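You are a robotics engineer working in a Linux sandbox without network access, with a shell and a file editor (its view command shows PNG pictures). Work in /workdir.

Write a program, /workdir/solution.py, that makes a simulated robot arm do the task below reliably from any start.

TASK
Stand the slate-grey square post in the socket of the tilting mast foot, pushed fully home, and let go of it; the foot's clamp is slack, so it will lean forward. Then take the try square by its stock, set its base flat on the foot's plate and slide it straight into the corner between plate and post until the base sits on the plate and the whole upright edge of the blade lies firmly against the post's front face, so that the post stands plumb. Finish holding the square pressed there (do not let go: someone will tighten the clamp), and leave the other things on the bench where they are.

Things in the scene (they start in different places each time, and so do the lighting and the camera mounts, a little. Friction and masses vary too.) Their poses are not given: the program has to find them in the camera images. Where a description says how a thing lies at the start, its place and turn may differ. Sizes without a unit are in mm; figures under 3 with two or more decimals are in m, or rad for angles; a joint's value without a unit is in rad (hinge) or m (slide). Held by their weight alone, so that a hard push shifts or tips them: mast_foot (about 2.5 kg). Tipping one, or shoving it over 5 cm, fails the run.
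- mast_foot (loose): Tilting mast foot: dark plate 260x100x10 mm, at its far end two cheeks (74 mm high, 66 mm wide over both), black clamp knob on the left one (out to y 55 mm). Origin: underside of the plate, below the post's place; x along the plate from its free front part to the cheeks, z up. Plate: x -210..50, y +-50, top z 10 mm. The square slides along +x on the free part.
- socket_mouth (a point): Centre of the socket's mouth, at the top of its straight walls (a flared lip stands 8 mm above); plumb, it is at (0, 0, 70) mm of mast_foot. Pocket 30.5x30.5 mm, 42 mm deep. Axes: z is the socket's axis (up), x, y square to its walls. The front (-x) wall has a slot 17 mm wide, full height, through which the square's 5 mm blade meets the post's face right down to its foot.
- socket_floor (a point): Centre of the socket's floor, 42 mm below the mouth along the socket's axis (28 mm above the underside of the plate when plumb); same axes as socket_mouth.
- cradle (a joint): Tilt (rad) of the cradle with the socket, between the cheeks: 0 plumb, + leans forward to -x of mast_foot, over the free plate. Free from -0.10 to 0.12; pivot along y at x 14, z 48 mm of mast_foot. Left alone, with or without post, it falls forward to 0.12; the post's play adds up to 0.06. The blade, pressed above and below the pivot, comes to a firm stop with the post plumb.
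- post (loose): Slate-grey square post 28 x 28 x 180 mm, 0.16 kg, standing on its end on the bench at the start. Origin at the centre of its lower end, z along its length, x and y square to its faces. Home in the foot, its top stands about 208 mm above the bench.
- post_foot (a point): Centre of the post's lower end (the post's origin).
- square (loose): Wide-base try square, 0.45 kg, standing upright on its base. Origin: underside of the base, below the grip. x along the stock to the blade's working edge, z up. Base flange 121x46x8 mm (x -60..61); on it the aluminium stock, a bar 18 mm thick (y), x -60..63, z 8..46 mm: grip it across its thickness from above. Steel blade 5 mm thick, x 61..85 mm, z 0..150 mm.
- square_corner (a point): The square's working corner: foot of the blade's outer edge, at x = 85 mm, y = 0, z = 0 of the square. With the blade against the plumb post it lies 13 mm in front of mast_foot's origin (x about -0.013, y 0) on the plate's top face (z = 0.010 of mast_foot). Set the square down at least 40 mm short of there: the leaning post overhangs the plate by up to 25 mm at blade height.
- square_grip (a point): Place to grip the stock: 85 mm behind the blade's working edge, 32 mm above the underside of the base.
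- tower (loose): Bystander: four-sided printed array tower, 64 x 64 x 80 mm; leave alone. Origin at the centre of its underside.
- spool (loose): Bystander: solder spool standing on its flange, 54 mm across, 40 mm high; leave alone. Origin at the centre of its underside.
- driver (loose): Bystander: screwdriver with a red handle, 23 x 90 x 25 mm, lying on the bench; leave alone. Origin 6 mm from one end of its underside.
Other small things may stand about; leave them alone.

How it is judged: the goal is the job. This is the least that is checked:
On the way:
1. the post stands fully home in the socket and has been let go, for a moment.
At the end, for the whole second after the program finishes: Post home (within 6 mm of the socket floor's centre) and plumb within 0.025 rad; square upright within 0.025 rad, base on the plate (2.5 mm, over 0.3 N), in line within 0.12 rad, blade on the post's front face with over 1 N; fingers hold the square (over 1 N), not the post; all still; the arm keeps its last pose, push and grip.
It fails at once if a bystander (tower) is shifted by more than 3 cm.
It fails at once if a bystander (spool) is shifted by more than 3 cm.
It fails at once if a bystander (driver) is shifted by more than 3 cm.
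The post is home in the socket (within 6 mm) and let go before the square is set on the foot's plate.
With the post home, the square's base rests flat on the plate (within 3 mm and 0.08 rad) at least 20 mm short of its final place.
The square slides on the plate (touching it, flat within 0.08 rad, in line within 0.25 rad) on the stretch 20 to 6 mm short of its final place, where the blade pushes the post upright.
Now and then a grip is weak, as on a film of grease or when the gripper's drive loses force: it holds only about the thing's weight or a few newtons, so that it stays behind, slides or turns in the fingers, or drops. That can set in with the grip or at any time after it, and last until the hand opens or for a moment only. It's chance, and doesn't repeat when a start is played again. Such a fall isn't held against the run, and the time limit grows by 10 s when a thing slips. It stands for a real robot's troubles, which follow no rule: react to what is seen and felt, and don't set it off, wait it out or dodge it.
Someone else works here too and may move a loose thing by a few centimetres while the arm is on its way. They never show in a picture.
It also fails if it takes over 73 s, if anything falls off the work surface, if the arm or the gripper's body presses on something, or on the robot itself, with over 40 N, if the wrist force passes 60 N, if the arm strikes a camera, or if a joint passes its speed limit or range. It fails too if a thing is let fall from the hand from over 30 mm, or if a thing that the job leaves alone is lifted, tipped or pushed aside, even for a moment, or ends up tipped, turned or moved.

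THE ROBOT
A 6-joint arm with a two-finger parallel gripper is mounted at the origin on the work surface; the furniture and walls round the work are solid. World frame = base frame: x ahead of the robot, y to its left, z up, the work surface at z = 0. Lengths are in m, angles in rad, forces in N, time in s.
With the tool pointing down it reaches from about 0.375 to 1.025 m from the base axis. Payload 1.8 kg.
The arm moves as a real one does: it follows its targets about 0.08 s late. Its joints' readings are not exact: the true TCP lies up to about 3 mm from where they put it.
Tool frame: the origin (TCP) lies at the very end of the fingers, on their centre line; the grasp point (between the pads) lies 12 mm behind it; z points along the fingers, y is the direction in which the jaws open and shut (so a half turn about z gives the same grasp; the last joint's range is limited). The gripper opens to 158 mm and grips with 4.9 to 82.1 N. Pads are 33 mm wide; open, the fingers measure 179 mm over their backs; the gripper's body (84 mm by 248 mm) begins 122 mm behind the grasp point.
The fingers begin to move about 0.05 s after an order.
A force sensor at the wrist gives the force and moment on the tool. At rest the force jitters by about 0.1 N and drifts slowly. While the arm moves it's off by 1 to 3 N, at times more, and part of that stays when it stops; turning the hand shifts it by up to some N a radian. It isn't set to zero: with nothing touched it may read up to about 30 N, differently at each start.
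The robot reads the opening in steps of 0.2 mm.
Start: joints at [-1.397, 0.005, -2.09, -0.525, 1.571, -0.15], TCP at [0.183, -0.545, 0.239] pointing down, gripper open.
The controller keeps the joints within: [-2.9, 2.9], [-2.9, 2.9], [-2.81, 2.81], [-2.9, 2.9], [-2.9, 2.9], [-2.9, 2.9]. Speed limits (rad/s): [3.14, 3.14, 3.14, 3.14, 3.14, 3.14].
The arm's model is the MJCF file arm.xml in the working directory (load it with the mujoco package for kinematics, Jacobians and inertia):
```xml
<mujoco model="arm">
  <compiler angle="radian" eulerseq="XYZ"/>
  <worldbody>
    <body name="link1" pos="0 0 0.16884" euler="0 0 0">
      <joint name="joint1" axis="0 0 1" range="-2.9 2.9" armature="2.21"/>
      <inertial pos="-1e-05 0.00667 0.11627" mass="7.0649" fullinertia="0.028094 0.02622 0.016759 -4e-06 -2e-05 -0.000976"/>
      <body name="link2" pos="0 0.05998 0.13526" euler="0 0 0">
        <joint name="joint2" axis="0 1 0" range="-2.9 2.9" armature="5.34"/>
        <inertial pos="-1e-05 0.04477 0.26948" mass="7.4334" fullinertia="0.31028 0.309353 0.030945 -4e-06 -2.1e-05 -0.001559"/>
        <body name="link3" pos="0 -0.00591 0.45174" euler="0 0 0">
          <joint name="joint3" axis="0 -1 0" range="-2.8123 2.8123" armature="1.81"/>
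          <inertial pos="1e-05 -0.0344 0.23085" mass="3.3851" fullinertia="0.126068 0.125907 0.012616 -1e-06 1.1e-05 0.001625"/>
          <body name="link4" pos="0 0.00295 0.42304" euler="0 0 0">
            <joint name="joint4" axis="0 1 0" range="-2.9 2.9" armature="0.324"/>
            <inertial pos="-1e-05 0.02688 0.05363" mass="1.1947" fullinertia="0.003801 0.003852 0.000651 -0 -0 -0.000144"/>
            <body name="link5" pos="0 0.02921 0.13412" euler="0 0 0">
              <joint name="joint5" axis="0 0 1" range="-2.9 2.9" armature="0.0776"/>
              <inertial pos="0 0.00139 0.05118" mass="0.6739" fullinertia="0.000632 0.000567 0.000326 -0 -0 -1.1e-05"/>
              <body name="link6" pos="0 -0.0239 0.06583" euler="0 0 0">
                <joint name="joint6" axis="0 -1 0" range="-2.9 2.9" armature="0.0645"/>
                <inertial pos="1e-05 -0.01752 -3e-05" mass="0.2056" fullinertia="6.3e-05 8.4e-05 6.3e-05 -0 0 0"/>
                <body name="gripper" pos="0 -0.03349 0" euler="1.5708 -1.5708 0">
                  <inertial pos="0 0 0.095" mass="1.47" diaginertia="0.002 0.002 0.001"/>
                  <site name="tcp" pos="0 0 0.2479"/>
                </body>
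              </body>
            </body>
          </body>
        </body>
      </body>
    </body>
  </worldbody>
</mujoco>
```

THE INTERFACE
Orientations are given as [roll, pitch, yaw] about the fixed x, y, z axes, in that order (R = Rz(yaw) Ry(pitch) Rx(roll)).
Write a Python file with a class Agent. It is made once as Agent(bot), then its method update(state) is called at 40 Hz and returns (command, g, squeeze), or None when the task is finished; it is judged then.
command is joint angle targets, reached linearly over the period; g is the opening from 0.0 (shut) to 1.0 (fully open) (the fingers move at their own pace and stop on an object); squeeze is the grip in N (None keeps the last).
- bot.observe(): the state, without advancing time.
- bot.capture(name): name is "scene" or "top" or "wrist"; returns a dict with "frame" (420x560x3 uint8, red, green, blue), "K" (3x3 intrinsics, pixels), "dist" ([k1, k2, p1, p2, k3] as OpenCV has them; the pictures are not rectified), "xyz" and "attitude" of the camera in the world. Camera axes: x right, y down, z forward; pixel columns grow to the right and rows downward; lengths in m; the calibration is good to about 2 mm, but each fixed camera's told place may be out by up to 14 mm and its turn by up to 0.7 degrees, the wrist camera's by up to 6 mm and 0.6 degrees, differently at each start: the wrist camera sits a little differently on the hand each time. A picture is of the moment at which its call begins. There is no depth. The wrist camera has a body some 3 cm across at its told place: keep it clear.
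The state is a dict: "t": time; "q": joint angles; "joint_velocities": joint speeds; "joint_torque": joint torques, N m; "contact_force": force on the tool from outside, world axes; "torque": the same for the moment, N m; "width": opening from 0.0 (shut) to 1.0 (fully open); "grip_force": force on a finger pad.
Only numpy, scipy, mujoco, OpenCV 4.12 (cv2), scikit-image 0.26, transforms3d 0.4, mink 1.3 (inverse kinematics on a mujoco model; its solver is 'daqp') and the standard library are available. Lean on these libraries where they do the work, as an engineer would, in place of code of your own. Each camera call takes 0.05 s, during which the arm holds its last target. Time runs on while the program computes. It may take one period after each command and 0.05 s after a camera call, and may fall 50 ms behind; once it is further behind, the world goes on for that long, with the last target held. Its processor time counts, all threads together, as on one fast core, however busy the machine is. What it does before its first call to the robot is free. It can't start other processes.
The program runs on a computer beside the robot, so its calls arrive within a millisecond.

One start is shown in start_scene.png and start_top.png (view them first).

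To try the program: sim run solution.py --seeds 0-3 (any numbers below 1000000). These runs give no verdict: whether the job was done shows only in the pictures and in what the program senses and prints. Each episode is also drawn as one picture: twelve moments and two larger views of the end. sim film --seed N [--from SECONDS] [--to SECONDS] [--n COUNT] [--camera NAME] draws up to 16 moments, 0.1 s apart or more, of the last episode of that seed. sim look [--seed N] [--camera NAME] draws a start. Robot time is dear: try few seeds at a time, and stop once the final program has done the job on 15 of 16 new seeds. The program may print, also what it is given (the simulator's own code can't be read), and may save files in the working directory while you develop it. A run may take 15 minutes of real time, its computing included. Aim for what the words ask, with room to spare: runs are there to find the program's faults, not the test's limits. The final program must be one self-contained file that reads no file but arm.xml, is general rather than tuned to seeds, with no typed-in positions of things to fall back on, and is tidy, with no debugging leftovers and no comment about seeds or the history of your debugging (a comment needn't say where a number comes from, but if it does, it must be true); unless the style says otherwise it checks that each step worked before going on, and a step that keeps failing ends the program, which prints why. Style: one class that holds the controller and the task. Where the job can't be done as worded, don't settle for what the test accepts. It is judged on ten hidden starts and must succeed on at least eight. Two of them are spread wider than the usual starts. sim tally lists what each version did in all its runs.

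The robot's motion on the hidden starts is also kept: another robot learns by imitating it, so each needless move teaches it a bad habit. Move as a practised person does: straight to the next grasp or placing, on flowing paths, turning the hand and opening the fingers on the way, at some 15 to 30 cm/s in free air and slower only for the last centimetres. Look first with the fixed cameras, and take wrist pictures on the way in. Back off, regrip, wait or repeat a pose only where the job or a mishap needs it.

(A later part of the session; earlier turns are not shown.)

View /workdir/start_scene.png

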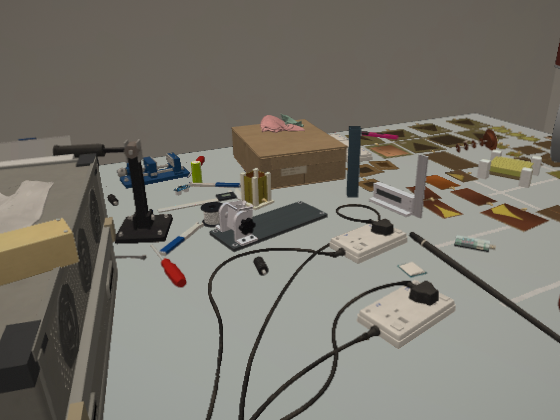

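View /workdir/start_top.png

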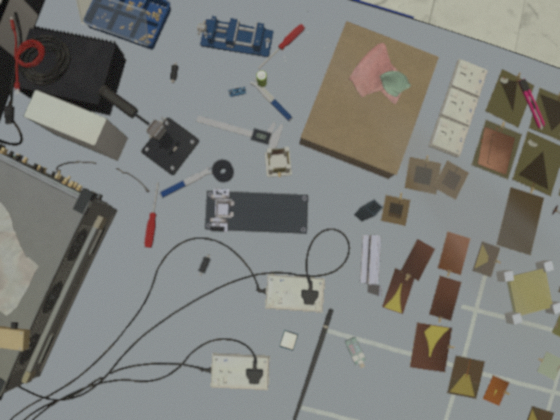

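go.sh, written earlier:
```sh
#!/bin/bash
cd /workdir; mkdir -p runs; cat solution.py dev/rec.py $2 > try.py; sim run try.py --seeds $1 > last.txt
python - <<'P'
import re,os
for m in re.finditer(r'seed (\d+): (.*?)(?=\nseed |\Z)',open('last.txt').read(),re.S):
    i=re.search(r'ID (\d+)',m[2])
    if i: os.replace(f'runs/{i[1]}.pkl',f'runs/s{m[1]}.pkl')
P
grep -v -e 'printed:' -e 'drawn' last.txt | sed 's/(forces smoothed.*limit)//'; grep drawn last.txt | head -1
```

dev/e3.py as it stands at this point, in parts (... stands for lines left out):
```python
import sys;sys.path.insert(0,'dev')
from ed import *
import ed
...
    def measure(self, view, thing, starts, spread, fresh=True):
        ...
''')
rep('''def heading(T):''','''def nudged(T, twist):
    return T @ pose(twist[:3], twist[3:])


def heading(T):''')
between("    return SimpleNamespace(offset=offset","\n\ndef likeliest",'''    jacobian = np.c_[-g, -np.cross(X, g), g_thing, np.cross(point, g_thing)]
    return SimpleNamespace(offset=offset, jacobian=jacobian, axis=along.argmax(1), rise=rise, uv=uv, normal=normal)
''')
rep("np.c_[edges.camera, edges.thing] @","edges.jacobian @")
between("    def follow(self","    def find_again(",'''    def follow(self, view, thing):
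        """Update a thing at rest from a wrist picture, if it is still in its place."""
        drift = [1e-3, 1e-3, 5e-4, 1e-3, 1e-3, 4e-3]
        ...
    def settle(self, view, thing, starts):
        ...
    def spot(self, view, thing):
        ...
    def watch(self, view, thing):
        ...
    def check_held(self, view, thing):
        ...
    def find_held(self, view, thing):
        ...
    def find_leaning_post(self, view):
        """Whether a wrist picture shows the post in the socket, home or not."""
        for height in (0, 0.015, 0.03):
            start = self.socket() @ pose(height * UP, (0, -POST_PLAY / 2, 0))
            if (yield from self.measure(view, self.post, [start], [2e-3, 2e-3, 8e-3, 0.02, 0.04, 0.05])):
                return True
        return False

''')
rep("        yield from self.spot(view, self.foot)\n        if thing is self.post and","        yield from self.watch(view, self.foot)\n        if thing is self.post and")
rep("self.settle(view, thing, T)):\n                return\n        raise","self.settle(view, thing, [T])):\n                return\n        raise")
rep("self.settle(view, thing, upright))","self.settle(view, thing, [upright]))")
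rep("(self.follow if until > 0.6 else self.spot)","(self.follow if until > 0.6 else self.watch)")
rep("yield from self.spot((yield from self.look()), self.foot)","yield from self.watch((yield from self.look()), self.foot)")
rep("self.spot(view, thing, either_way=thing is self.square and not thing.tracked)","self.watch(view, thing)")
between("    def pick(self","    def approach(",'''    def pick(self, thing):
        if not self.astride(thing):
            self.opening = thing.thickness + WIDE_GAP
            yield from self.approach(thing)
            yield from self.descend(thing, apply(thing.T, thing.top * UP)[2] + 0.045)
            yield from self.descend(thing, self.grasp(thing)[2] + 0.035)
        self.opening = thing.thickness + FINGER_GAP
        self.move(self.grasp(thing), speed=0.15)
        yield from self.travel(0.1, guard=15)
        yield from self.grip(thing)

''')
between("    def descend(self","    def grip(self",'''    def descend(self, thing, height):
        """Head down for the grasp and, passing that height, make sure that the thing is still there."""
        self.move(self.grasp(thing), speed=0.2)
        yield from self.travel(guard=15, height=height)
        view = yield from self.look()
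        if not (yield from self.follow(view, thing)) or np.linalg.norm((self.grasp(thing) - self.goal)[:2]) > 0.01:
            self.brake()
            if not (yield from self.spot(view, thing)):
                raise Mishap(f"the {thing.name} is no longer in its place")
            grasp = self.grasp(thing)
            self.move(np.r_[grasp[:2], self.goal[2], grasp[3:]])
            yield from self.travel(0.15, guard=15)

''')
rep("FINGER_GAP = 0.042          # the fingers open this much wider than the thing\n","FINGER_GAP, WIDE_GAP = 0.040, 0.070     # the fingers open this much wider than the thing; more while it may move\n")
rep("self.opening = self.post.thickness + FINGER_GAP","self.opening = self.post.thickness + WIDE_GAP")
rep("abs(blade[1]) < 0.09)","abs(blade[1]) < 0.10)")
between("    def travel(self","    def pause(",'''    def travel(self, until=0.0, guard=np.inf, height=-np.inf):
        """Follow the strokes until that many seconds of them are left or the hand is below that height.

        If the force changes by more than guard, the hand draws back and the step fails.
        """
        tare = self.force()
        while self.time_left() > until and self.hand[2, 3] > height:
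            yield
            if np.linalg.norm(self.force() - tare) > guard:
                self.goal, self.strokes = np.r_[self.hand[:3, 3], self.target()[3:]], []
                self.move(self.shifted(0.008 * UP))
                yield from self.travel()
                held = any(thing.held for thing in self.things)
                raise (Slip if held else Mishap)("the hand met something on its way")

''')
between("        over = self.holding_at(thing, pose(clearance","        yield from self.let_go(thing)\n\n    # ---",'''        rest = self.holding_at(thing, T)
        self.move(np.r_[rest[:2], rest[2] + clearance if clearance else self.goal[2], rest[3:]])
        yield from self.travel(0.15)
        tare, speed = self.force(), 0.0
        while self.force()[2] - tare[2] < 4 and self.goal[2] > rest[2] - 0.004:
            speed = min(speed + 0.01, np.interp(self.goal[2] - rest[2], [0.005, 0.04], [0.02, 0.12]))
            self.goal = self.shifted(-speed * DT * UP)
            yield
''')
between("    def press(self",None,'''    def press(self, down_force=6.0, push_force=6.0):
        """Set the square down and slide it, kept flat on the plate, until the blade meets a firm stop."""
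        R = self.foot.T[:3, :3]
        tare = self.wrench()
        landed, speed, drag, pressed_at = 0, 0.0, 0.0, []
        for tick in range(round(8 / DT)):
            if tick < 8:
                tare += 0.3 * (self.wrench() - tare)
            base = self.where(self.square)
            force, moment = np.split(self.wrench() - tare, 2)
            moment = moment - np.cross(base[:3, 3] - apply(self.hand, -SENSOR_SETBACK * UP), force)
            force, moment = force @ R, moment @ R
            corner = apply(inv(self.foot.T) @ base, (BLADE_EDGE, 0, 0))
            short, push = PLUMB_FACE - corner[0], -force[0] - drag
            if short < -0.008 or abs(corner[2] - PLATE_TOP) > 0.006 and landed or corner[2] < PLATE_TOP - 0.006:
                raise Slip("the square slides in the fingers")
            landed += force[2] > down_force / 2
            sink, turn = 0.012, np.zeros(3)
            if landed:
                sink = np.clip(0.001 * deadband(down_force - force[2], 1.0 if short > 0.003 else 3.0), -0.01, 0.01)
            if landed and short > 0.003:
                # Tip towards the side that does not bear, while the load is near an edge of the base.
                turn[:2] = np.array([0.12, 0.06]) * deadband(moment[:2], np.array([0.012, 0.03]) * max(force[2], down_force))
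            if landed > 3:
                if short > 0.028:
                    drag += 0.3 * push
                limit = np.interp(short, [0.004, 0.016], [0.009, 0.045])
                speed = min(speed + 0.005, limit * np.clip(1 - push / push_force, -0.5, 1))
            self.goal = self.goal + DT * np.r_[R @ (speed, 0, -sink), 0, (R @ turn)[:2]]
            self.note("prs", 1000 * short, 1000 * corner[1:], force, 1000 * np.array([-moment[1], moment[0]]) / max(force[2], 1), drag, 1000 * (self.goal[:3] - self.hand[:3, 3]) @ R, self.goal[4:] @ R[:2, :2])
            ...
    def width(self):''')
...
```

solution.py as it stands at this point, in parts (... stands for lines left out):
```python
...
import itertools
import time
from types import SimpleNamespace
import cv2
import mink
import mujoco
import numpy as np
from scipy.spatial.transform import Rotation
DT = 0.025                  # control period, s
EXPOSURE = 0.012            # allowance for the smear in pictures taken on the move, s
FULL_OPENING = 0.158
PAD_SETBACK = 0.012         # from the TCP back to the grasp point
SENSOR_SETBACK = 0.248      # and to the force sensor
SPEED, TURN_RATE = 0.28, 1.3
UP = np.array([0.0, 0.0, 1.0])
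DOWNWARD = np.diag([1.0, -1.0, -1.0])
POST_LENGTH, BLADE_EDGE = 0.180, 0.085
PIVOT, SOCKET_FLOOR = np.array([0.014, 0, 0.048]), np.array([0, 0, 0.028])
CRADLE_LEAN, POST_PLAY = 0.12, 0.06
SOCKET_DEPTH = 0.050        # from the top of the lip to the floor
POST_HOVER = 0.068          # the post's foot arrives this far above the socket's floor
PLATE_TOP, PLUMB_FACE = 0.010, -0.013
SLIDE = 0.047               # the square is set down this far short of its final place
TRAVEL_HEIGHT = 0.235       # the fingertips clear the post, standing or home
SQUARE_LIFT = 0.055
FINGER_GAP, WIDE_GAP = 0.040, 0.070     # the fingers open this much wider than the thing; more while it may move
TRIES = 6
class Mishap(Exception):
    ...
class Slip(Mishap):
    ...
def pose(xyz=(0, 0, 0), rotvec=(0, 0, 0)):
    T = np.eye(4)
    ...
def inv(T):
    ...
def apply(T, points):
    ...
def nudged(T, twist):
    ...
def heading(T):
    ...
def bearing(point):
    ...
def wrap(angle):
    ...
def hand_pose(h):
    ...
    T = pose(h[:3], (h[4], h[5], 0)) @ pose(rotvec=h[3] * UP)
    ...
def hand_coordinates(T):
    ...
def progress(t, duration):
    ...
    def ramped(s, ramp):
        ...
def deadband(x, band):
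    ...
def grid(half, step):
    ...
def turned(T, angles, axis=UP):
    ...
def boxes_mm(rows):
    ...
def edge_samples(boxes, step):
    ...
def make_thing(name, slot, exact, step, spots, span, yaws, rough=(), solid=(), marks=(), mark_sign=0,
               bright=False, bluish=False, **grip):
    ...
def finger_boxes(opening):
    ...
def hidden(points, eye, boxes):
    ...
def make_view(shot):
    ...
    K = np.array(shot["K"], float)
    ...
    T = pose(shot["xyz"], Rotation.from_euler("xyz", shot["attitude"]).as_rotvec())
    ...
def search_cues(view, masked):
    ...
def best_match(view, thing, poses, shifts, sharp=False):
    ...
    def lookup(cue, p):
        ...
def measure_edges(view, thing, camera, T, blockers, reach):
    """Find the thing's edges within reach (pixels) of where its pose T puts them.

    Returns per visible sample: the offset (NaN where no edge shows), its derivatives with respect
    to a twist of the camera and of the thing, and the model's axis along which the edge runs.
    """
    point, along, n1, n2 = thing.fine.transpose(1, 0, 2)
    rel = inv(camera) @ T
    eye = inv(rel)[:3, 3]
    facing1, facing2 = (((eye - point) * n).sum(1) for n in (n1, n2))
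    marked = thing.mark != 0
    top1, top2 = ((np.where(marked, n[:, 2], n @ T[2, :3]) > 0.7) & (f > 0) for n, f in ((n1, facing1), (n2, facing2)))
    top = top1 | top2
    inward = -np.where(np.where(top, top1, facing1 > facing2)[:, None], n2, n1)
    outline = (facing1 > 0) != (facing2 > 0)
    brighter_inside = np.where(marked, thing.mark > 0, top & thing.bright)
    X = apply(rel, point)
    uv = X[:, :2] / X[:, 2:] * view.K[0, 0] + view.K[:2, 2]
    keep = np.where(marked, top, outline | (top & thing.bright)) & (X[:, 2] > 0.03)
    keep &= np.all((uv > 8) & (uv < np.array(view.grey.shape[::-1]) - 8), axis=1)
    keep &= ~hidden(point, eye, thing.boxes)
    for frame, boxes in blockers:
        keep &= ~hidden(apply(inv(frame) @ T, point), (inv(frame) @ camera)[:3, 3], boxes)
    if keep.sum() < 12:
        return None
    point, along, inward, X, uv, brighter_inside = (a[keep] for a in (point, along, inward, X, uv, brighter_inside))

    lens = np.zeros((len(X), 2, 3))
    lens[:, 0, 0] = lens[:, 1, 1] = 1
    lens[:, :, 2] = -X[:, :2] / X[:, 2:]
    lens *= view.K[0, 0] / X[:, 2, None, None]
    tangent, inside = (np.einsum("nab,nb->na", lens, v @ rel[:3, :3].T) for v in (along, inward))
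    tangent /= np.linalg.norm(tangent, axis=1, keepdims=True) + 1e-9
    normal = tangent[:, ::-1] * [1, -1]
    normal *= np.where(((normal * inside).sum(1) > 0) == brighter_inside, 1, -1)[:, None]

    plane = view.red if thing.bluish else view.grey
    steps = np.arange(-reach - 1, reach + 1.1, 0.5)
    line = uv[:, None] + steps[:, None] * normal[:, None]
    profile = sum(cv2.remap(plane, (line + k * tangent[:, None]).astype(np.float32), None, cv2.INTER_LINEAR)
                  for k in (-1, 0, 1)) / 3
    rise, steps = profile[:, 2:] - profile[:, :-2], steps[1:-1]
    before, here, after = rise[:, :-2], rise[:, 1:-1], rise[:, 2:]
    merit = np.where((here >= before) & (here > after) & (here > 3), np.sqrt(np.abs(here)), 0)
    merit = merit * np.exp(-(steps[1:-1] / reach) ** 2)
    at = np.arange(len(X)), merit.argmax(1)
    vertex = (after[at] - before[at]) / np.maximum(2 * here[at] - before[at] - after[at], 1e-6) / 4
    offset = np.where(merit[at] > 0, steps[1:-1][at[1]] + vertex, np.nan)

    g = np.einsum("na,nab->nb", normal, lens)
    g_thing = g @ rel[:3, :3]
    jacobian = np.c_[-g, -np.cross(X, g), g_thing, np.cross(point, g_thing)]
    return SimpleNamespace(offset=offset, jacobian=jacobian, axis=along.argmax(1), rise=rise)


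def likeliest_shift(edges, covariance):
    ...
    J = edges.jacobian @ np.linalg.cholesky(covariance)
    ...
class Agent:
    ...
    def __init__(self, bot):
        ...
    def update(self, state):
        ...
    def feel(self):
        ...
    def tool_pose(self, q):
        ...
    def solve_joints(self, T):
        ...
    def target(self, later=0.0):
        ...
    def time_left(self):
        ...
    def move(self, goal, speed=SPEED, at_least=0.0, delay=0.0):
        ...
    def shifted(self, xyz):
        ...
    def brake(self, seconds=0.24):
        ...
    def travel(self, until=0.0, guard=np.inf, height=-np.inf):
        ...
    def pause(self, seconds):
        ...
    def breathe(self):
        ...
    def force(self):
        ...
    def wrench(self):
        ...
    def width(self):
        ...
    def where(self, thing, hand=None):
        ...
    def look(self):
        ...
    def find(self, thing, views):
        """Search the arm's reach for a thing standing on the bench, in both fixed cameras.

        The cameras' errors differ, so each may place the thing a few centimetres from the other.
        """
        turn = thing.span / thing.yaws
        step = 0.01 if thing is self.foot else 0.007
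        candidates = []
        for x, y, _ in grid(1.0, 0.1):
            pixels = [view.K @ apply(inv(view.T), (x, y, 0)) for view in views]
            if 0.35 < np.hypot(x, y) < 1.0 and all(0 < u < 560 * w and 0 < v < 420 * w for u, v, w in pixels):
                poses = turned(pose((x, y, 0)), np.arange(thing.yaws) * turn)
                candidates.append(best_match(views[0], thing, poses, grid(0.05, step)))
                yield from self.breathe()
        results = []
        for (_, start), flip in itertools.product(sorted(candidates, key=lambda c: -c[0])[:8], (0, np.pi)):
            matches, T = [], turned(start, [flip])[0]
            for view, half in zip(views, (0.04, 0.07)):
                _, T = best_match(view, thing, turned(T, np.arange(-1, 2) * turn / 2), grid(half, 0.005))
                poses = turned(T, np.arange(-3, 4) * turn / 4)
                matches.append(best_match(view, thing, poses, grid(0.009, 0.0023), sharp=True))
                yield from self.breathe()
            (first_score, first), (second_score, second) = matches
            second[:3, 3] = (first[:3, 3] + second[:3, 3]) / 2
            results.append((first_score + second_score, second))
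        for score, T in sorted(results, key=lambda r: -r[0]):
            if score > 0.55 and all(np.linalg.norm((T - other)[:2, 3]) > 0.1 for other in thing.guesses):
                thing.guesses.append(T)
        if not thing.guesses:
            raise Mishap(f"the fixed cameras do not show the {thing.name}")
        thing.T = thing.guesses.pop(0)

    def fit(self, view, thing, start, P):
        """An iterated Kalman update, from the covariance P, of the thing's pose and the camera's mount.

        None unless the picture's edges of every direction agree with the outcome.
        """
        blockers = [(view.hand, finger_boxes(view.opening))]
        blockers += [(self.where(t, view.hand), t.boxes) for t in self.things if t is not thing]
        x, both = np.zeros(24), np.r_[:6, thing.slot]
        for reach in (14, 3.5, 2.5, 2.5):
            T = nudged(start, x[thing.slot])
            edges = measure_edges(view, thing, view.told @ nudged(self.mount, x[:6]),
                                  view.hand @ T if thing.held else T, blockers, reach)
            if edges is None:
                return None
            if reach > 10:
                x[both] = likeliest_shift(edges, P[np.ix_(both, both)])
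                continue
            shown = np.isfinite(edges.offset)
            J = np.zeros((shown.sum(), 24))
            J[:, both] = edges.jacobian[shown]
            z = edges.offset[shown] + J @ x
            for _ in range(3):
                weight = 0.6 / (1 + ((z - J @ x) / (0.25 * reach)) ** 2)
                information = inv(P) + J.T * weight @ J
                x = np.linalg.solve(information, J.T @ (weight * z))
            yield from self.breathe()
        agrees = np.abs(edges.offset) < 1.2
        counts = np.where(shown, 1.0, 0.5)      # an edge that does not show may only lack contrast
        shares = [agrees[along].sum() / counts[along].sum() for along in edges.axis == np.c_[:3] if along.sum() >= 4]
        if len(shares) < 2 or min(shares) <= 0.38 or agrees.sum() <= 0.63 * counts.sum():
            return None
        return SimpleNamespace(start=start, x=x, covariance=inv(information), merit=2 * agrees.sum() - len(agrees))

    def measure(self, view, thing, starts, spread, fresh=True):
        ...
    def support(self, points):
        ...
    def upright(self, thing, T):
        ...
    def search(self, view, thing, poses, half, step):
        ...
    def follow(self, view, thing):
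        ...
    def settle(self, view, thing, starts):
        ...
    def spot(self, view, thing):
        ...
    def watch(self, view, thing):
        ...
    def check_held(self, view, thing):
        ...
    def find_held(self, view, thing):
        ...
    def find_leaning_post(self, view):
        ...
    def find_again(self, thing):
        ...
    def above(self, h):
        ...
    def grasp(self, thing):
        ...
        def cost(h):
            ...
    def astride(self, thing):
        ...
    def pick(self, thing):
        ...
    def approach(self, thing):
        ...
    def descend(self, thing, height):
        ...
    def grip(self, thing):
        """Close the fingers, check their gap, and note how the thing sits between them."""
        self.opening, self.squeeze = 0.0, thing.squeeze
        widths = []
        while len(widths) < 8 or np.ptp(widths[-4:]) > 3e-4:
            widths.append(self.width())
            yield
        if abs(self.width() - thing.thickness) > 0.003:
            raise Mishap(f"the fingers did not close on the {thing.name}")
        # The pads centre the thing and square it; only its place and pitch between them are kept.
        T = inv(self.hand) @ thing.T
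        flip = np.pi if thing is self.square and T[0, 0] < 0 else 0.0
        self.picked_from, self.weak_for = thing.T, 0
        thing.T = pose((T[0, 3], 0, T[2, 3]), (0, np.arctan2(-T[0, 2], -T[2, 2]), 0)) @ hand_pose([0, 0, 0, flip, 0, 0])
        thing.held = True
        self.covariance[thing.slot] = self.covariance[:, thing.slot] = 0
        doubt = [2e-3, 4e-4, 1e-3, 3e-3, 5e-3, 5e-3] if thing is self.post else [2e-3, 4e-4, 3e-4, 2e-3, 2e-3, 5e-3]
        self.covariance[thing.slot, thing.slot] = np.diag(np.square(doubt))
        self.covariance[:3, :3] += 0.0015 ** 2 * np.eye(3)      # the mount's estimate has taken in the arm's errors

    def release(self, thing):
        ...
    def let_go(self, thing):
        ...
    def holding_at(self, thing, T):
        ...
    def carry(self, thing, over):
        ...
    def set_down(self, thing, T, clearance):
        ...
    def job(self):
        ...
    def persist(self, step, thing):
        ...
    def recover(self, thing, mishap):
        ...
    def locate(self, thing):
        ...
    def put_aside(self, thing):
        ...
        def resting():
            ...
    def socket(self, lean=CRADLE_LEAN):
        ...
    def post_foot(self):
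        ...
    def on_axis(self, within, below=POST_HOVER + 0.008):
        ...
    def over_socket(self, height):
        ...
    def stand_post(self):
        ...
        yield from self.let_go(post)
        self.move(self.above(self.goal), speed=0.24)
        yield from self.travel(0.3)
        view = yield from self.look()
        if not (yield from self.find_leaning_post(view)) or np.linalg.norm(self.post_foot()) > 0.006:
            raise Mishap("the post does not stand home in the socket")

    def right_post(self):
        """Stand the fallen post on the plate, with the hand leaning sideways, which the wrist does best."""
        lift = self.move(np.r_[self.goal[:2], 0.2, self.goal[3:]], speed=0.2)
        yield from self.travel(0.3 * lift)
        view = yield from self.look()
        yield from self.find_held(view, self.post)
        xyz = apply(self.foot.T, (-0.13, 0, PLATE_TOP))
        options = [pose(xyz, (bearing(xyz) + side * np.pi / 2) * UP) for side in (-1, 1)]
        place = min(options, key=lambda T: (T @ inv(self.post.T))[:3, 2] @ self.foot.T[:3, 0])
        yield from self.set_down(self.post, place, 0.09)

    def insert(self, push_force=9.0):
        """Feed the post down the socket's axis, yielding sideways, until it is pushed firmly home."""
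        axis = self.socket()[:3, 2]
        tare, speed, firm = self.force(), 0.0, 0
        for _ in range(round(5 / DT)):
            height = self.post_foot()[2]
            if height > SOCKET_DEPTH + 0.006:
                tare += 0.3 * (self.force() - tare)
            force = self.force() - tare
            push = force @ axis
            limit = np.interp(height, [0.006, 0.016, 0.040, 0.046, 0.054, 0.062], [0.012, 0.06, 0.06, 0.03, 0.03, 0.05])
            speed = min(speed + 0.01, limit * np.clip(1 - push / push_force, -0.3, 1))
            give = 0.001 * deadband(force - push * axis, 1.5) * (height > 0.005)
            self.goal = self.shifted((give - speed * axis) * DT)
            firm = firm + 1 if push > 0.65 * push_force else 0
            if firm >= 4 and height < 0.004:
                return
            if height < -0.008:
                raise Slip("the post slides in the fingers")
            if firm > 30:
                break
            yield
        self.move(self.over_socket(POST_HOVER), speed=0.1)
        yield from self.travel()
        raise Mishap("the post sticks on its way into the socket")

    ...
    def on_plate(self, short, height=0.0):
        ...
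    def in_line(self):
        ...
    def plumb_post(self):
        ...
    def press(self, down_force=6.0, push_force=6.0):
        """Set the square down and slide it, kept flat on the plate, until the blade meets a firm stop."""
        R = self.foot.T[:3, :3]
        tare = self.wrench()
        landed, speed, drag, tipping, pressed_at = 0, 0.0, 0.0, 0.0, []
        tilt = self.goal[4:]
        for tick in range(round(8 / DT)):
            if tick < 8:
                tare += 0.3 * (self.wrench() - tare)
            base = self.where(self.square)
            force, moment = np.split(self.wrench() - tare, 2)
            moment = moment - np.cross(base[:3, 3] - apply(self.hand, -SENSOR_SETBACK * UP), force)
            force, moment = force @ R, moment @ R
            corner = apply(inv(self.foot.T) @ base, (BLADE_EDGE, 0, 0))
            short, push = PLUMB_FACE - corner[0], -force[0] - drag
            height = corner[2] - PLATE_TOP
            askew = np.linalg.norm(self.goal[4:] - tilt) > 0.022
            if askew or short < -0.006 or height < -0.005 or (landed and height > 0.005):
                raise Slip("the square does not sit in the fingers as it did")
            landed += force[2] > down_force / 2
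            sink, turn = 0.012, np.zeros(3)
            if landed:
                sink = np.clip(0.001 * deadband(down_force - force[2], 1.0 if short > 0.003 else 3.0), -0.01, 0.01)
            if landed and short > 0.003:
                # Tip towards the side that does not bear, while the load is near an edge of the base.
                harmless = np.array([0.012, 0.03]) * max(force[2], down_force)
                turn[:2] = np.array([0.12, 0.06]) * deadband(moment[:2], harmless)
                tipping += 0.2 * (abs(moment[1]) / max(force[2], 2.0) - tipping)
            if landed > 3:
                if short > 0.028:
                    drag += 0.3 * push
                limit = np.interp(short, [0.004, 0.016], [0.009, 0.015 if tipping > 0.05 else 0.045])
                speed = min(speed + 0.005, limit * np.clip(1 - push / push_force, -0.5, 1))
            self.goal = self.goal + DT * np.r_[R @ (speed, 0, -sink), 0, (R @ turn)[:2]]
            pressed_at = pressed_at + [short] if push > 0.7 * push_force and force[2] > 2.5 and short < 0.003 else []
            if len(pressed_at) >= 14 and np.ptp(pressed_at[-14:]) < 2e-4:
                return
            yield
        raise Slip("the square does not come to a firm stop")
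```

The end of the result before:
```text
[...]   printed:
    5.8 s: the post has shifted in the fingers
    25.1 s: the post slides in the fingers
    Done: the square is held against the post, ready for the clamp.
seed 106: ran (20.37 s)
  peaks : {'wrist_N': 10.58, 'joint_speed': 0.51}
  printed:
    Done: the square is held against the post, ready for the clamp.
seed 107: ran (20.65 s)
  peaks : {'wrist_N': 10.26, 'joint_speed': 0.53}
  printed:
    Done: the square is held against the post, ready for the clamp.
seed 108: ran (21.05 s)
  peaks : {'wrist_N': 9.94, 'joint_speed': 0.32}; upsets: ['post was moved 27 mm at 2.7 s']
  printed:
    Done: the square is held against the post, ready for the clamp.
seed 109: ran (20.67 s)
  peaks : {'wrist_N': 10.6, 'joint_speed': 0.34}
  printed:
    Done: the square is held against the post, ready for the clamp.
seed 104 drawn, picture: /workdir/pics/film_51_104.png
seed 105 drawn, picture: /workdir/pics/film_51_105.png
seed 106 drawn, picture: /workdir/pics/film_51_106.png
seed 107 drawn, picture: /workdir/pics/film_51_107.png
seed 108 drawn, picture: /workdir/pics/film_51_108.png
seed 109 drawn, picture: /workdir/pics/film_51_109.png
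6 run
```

```bash
cd /workdir && sim film --seed 105 --from 3.4 --to 8 --n 16 --camera wrist; sim film --seed 105 --from 8 --to 27 --n 16; sim film --seed 104 --from 13.5 --to 20 --n 16 --camera wrist; sim tally | tail -3
```

View /workdir/pics/film_51_105.png

```text
picture: /workdir/pics/part_1_105.png
picture: /workdir/pics/part_2_105.png
picture: /workdir/pics/part_3_104.png
version 13, try.py: 1 runs, on seeds 18; peak wrist force 9 N, highest fall 0 mm, largest shift of a thing to be left alone 0 mm
version 14, try.py: 8 runs, on seeds 20-27; peak wrist force 12 N, highest fall 0 mm, largest shift of a thing to be left alone 0 mm
version 15, solution.py as it stands: 10 runs, on seeds 100-109; peak wrist force 12 N, highest fall 58 mm, largest shift of a thing to be left alone 0 mm
```

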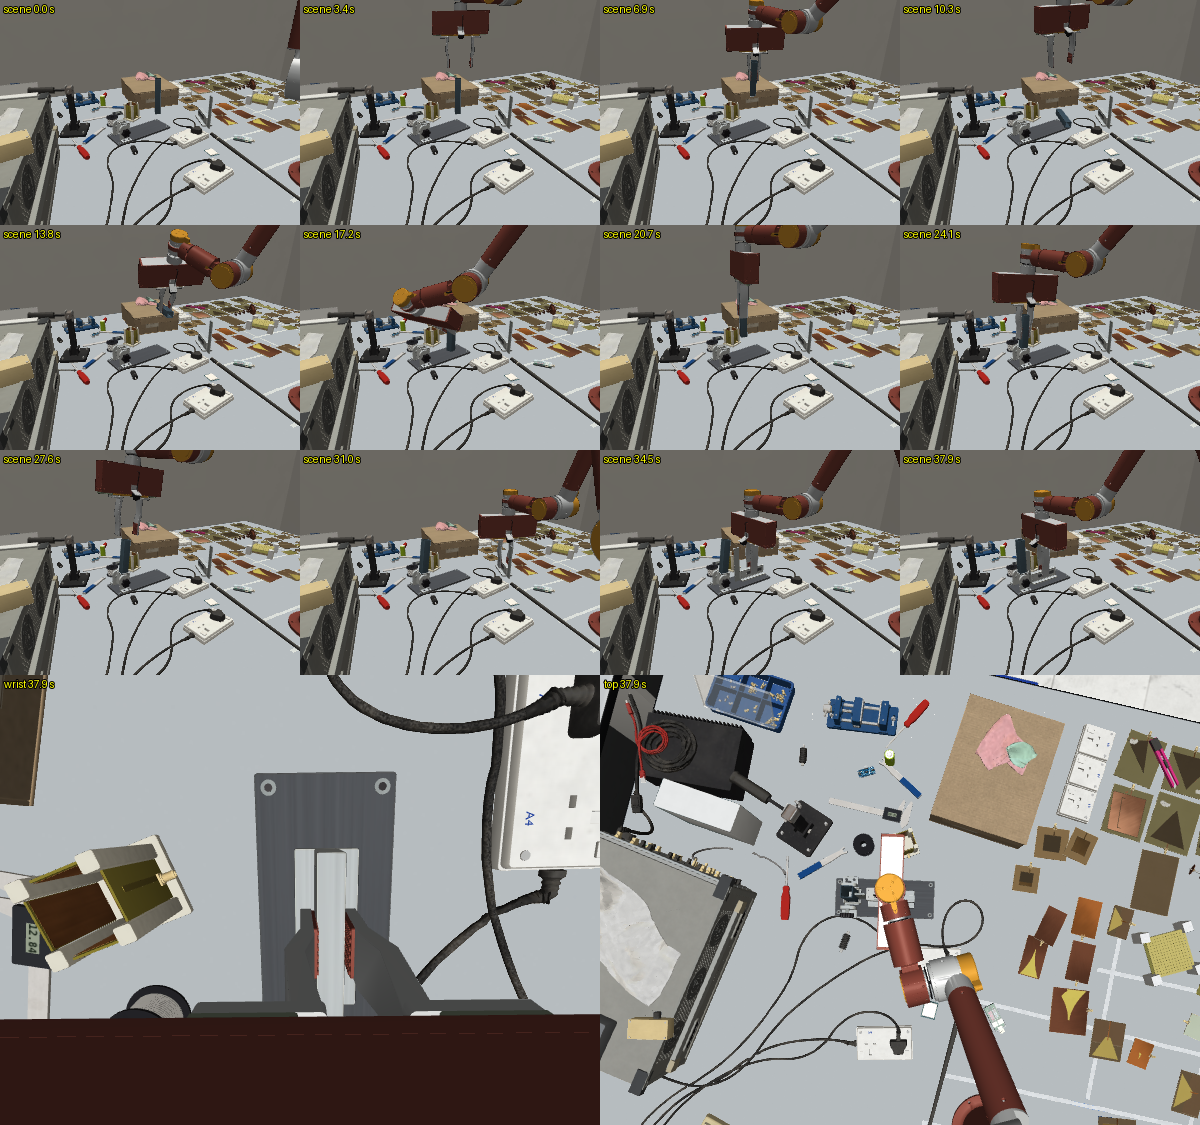

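View /workdir/pics/part_1_105.png

```bash
cd /workdir && sim film --seed 105 --from 4.8 --to 9.3 --n 16
```

View /workdir/pics/part_3_104.png

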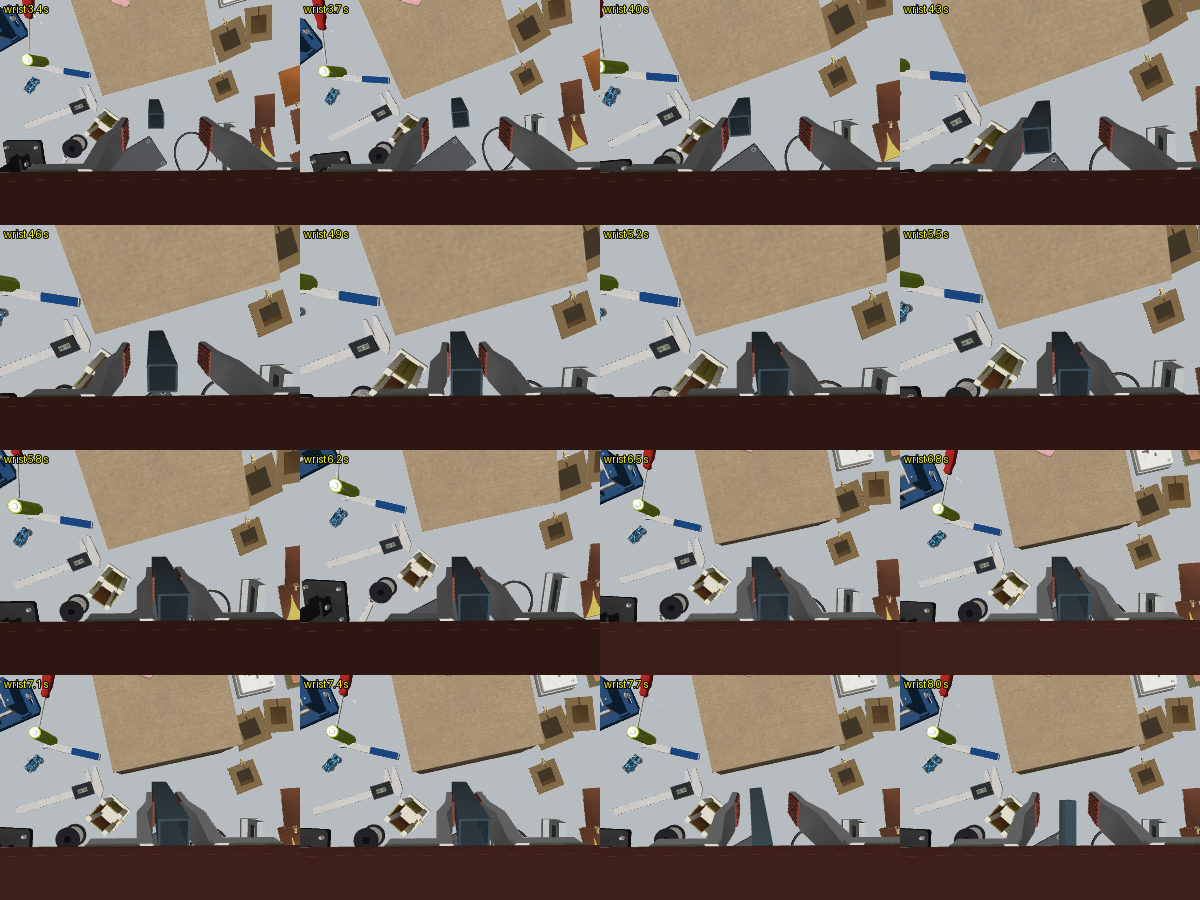

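```text
picture: /workdir/pics/part_4_105.png
```

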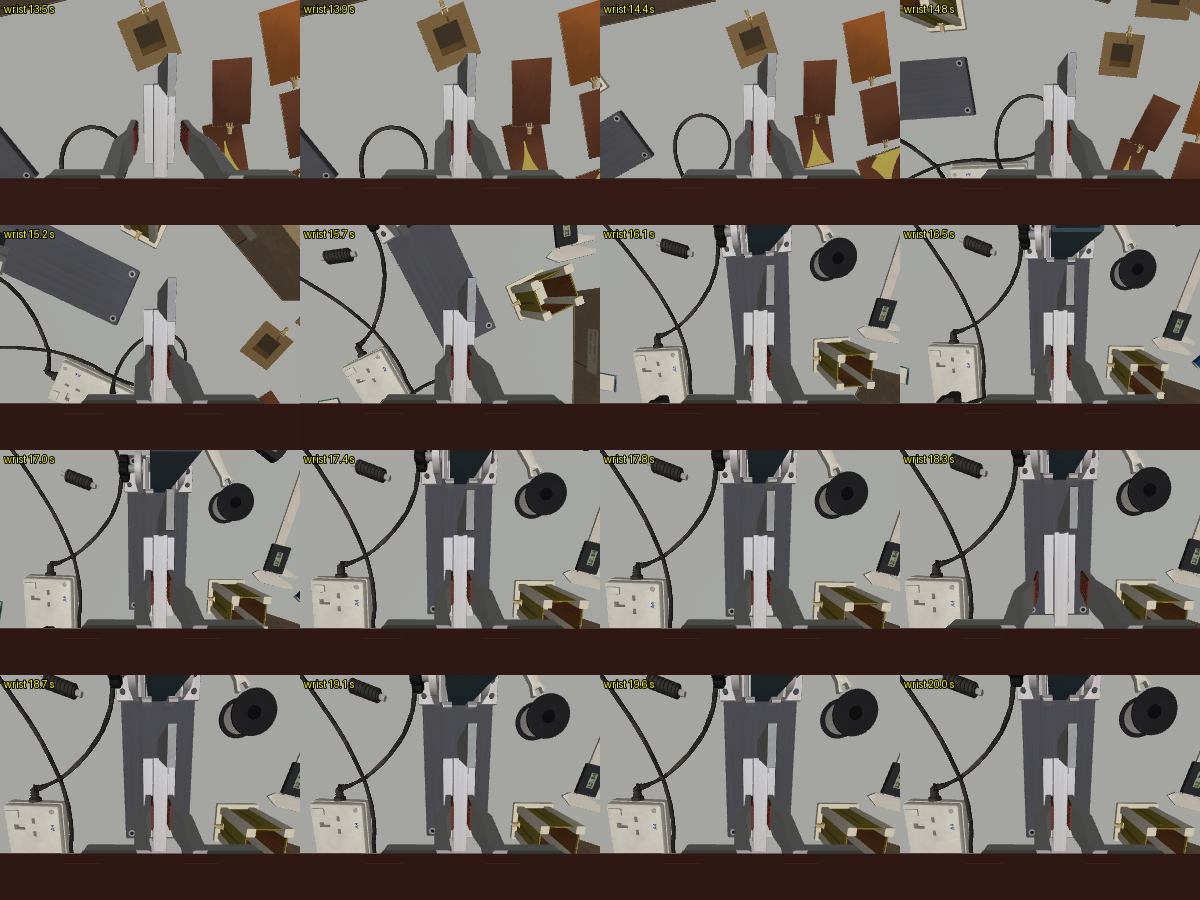

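View /workdir/pics/part_4_105.png

```bash
cd /workdir && cat dev/show.py; grep -n -B1 'self.note' dev/solution_notes.py | cut -c1-200
```

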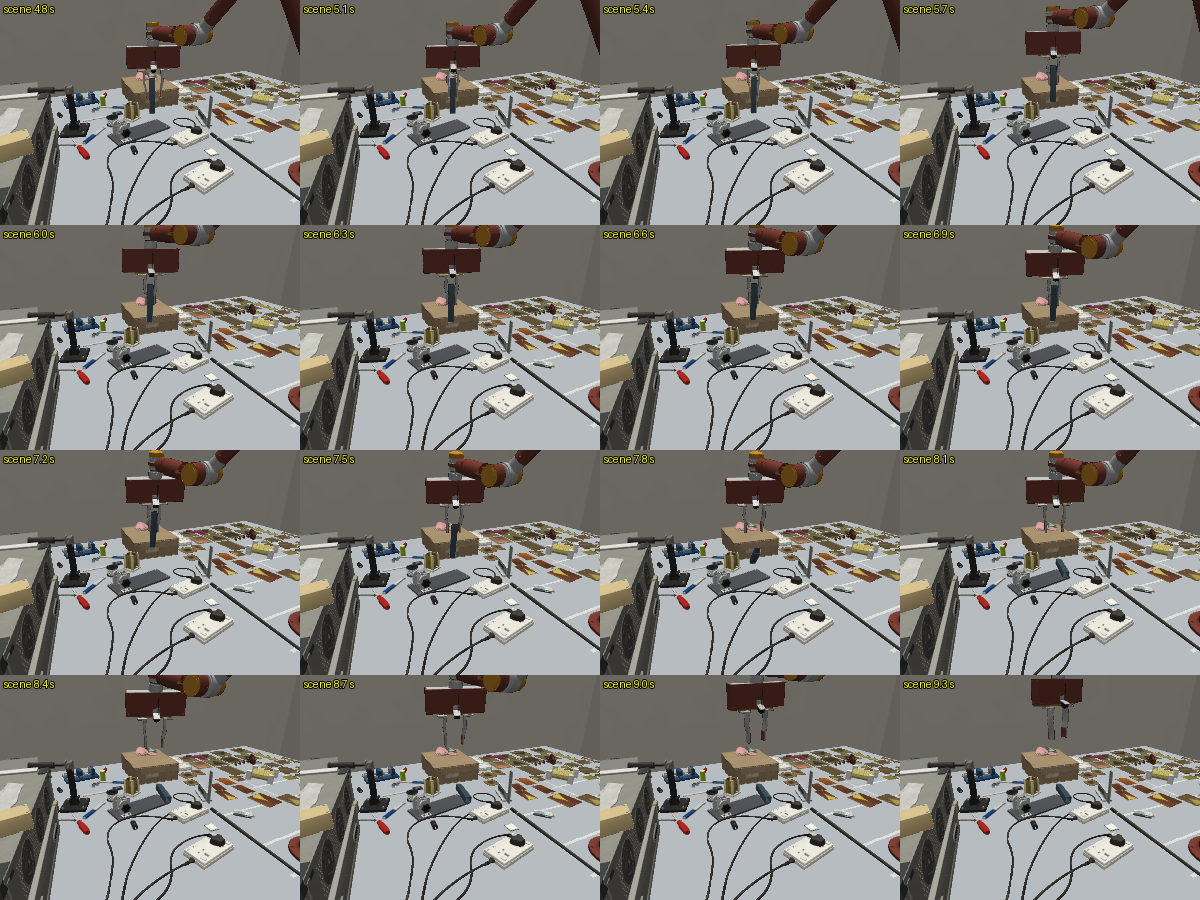

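```text
import sys,pickle,cv2,numpy as np
P,L,N,M=pickle.load(open(f'runs/s{sys.argv[1]}.pkl','rb'))
ev=int(sys.argv[2]) if len(sys.argv)>2 else 0;k=0
for t,x,e in N:
    if x[:3] in('ins','prs'):
        k+=1
        if not ev or k%ev: continue
    print(f'{t:.2f}',x)
print('mount',(M[:3,3]*1000).round(1),cv2.Rodrigues(M[:3,:3])[0].ravel().round(4))
ims=[]
for i,(n,t,d,h,w) in enumerate(P):
    if n!='wrist': continue
    im=cv2.undistort(d['frame'],np.array(d['K']),np.array(d['dist']))[:,:,::-1].copy()
    last={x.split()[1]:e for _,x,e in N if e and e[0]==i}
    for e in last.values():
        for (u,v),o in zip(e[1],e[3]): im[int(round(v)),int(round(u))]=(0,255,0) if abs(o)<1 else (0,0,255)
    cv2.putText(im,f'{i} {t:.2f}',(5,340),0,.6,(255,255,255),1);ims.append(im[:350])
while len(ims)%4: ims.append(ims[0]*0)
cv2.imwrite('v.png',np.vstack([np.hstack(ims[i:i+4]) for i in range(0,len(ims),4)]))
508-            results.append((first_score + second_score, second))
509:        self.note("find", thing.name, max(r[0] for r in results), results)
--
549-        good = len(shares) >= 2 and min(shares) > 0.38 and agrees.sum() > 0.63 * counts.sum()
550:        self.note("fit", thing.name, good, 2 * agrees.sum() - len(agrees), np.array(shares), 1000 * x[thing.slot][:3], x[thing.slot][3:], view, edges)
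--
619-        score, T = yield from self.search(view, thing, turned(thing.T, turns), 0.06, 0.003)
620:        self.note("search", thing.name, score, T[:3, 3], heading(T))
--
645-        yield from self.measure(view, thing, starts, [5e-3, 3e-4, 6e-3, 2e-3, 0.05, 2e-3])
646:        self.note("heldsearch", (inv(was) @ thing.T)[:3, 2:].ravel())
--
677-        for score, T in sorted(matches, key=lambda m: -m[0]):
678:            self.note("again", score, T)
--
762-            yield
763:        self.note("grip", self.width(), self.state["grip_force"])
--
934-            raise Mishap("the post does not stand home in the socket")
935:        self.note("home", self.post_foot() * 1000)
--
961-            self.goal = self.shifted((give - speed * axis) * DT)
962:            self.note("ins", 1000 * self.post_foot(), force, self.state["torque"], 1000 * (self.goal[:3] - self.hand[:3, 3]))
--
1026-            self.goal = self.goal + DT * np.r_[R @ (speed, 0, -sink), 0, (R @ turn)[:2]]
1027:            self.note("prs", 1000 * short, 1000 * corner[1:], force, 1000 * np.array([-moment[1], moment[0]]) / max(force[2], 1), drag, 1000 * (self.goal[:3] - self.hand[:3, 3]) @ R, self.goal[4:
```

```bash
cd /workdir && cat > dev/instr.py <<'P'
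s=open('solution.py').read()
def pre(a,n):
    global s
    assert s.count(a)==1,a
    i=s.rfind('\n',0,s.index(a))+1; ind=len(s[i:])-len(s[i:].lstrip())
    s=s[:i]+' '*ind+n+'\n'+s[i:]
s=s.replace(', rise=rise)',', rise=rise, uv=uv, normal=normal)')
pre('for score, T in sorted(results','self.note("find", thing.name, max(r[0] for r in results), results)')
pre('if len(shares) < 2 or','self.note("fit", thing.name, thing.held, agrees.sum()/counts.sum(), len(agrees), np.array(shares), 1000 * x[thing.slot][:3], x[thing.slot][3:], 1000*x[:3], view, edges)')
pre('if abs(self.width() - thing.thickness)','self.note("grip", self.width(), self.state["grip_force"])')
pre('raise Mishap("the post does not stand home','self.note("nothome", self.post_foot() * 1000)')
pre('def right_post','    self.note("home", self.post_foot() * 1000)')
pre('firm = firm + 1 if','self.note("ins", 1000 * self.post_foot(), force, self.state["torque"], 1000 * (self.goal[:3] - self.hand[:3, 3]))')
pre('pressed_at = pressed_at +','self.note("prs", 1000 * short, 1000 * corner[1:], force, 1000 * np.array([-moment[1], moment[0]]) / max(force[2], 1), drag, 1000 * (self.goal[:3] - self.hand[:3, 3]) @ R, self.goal[4:] @ R[:2, :2])')
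print(s)
P
sed -i 's#cat solution.py dev/rec.py $2 > try.py#(python dev/instr.py; cat dev/rec.py $2) > try.py#' dev/go.sh; dev/go.sh 104-105; python dev/show.py 104; cp v.png v104.png; python dev/show.py 105
```

```text
seed 104: ran (21.42 s)
  peaks : {'wrist_N': 10.37, 'joint_speed': 0.34}
    Done: the square is held against the post, ready for the clamp.
    ID 1799215870509411629 t 20.125
seed 105: ran (29.72 s)
  peaks : {'wrist_N': 14.31, 'joint_speed': 0.54}; upsets: ['post was moved 29 mm at 3.8 s']
    9.3 s: the post sticks on its way into the socket
    11.6 s: the post sticks on its way into the socket
    14.2 s: the post sticks on its way into the socket
    16.4 s: the post sticks on its way into the socket
    Done: the square is held against the post, ready for the clamp.
    ID 1799215870509154162 t 28.425
2 run
seed 104 drawn, picture: /workdir/pics/film_53_104.png
0.25 find post 1.855
1.38 find square 1.000
2.05 find foot 1.389
2.92 fit post False 0.901 162 [0.833 0.633 1.   ] [-1.798 -0.415 -0.043] [-0.    -0.001 -0.014] [ 0.408 -0.127 -0.205]
3.40 fit post False 0.904 162 [0.767 0.712 1.   ] [ 0.995 -0.805  0.008] [ 0.    -0.    -0.005] [ 0.084 -0.121 -0.041]
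3.88 fit post False 1.000 162 [1. 1. 1.] [-0.063 -0.062 -0.003] [ 0.    -0.    -0.001] [ 0.021 -0.014 -0.052]
4.65 grip 0.028 39.884
5.40 fit post True 0.985 101 [0.941 1.    1.   ] [-0.047  0.031  0.14 ] [-0.003 -0.004  0.001] [ 1.884 -0.221  0.403]
6.60 fit post True 1.000 101 [1. 1. 1.] [0.027 0.003 0.023] [-0.    -0.     0.001] [ 0.08  -0.004  0.042]
6.62 fit foot False 0.994 83 [0.99 1.  ] [-0.651  0.64  -0.288] [ 0.    -0.     0.005] [-0.007 -0.025 -0.215]
7.00 fit post True 0.975 102 [0.898 1.    1.   ] [ 0.004 -0.    -0.019] [-0. -0.  0.] [ 0.028 -0.002 -0.005]
7.00 fit foot False 1.000 92 [1. 1.] [0.11  0.081 0.15 ] [ 0. -0.  0.] [ 0.02  -0.021  0.112]
10.18 fit post False 0.932 114 [1.    0.955 0.902] [-0.147  0.392 -1.367] [ 0.004 -0.001  0.003] [-0.006 -0.163 -0.07 ]
10.18 home [-0.117  0.614 -1.387]
11.78 fit square False 0.980 307 [0.98  0.947 0.989] [ 1.029 -0.091 -0.023] [ 0.    -0.     0.004] [-0.07  -0.027 -0.157]
11.80 fit square False 0.835 306 [0.963 0.684 0.456] [-3.348 -0.082  0.01 ] [ 0.    -0.     0.006] [0.045 0.225 0.121]
12.97 fit square False 0.842 274 [0.813 0.926 0.877] [ 0.584  0.597 -0.031] [-0. -0. -0.] [ 0.069  0.017 -0.253]
13.25 fit square False 0.848 271 [0.815 0.917 0.897] [ 0.023 -0.002 -0.011] [-0.  0.  0.] [ 0.018  0.057 -0.087]
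13.82 grip 0.018 59.987
14.40 fit square True 0.964 167 [0.942 0.963 0.992] [ 0.058  0.019 -0.014] [ 0.    -0.    -0.001] [ 0.23   0.137 -0.349]
14.40 fit foot False 1.000 23 [1. 1.] [ 2.912 -1.716  0.412] [-0.     0.     0.002] [ 0.134 -0.704  0.287]
15.97 fit square True 0.936 169 [0.931 0.783 0.97 ] [-0.017  0.007  0.031] [ 0.  0. -0.] [-0.054 -0.031  0.537]
15.97 fit foot False 1.000 54 [1. 1.] [-4.029 -2.07  -0.299] [-0.     0.    -0.001] [-0.056 -1.287 -0.492]
16.38 fit square True 0.936 175 [0.935 0.72  0.977] [0.024 0.002 0.025] [ 0. -0.  0.] [ 0.018 -0.037  0.248]
16.38 fit foot False 0.990 50 [0.989 1.   ] [-0.098 -0.39  -0.1  ] [-0.    -0.    -0.001] [-0.006 -0.035 -0.064]
mount [ 2.8 -2.6 -0.3] [-0.0014 -0.0062 -0.0014]
0.28 find post 1.860
1.40 find square 0.803
2.02 find foot 1.383
3.27 fit post False 0.898 143 [0.591 0.757 0.99 ] [ 0.187  0.86  -0.589] [-0.     0.    -0.053] [ 0.06   0.282 -2.375]
3.80 fit post False 0.938 162 [0.8   0.867 1.   ] [-2.313 -0.53  -0.309] [-0.    -0.     0.033] [-0.018  0.316 -1.195]
4.22 fit post False 0.518 162 [0.062 0.605 0.593] [1.293 2.234 0.044] [ 0.    -0.    -0.001] [ 0.023 -0.017  0.104]
4.25 fit post False 0.978 162 [1.    0.915 0.99 ] [0.633 0.648 0.165] [-0.     0.001 -0.   ] [ 0.264 -0.237  0.223]
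5.08 grip 0.028 39.606
5.85 fit post True 0.864 66 [0.8   0.696 1.   ] [-0.62  -0.116  0.556] [0.006 0.013 0.   ] [-5.861 -1.111  1.585]
6.75 fit post True 0.871 66 [0.816 0.696 1.   ] [0.008 0.008 0.318] [0.001 0.001 0.   ] [0.252 0.083 0.527]
6.80 fit foot False 0.988 81 [0.979 1.   ] [-0.161  0.296 -0.025] [ 0.    -0.     0.002] [-0.007 -0.018 -0.025]
7.15 fit post True 0.860 57 [0.778 0.696 1.   ] [-0.083 -0.001  0.098] [0.    0.001 0.   ] [0.011 0.    0.046]
7.15 fit foot False 0.994 90 [0.991 1.   ] [-0.321 -0.722  0.257] [-0.     0.    -0.001] [ 0.059 -0.034  0.211]
19.52 fit post False 0.945 113 [1.    0.909 0.939] [-0.92   0.266 -2.564] [ 0.005  0.002 -0.003] [-0.061 -0.118 -0.098]
19.52 home [-0.936  0.453 -2.619]
21.00 fit square False 0.962 297 [0.968 0.857 0.975] [-0.564 -0.398  0.007] [0.    0.    0.004] [ 0.12  -0.068  0.031]
21.00 fit square False 0.812 306 [0.925 0.667 0.504] [-1.244  0.443  0.003] [-0.    -0.    -0.001] [ 0.089 -0.105 -0.02 ]
22.20 fit square False 0.969 242 [0.993 0.827 1.   ] [ 0.306 -1.422  0.023] [-0.     0.    -0.002] [-0.054 -0.06   0.197]
22.48 fit square False 0.967 214 [1.  0.8 1. ] [ 0.165 -0.3    0.039] [ 0.     0.    -0.001] [ 0.002 -0.12   0.315]
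23.02 grip 0.018 59.981
23.60 fit square True 0.940 109 [0.984 0.852 0.929] [ 0.02  -0.025  0.035] [-0.     0.     0.003] [ 0.658 -0.338  0.98 ]
23.60 fit foot False 1.000 37 [1. 1.] [ 1.283 -0.399 -0.189] [ 0.    -0.    -0.001] [ 0.111 -0.133 -0.424]
24.45 fit square True 0.944 109 [0.984 0.9   0.857] [ 0.06  -0.005  0.033] [-0.     0.     0.001] [ 0.063 -0.098  0.544]
24.45 fit foot False 0.981 27 [0.971 1.   ] [-0.757  0.816  0.028] [-0.    -0.    -0.002] [-0.028  0.211  0.096]
24.85 fit square True 0.943 109 [0.984 0.881 0.889] [ 0.09  -0.004  0.029] [0. 0. 0.] [ 0.03  -0.133  0.475]
24.88 fit foot False 1.000 47 [1. 1.] [-1.048  0.613 -0.221] [-0.  0.  0.] [-0.015  0.081 -0.143]
mount [-4.4 -1.5  1. ] [ 0.0005 -0.0014  0.0058]
```

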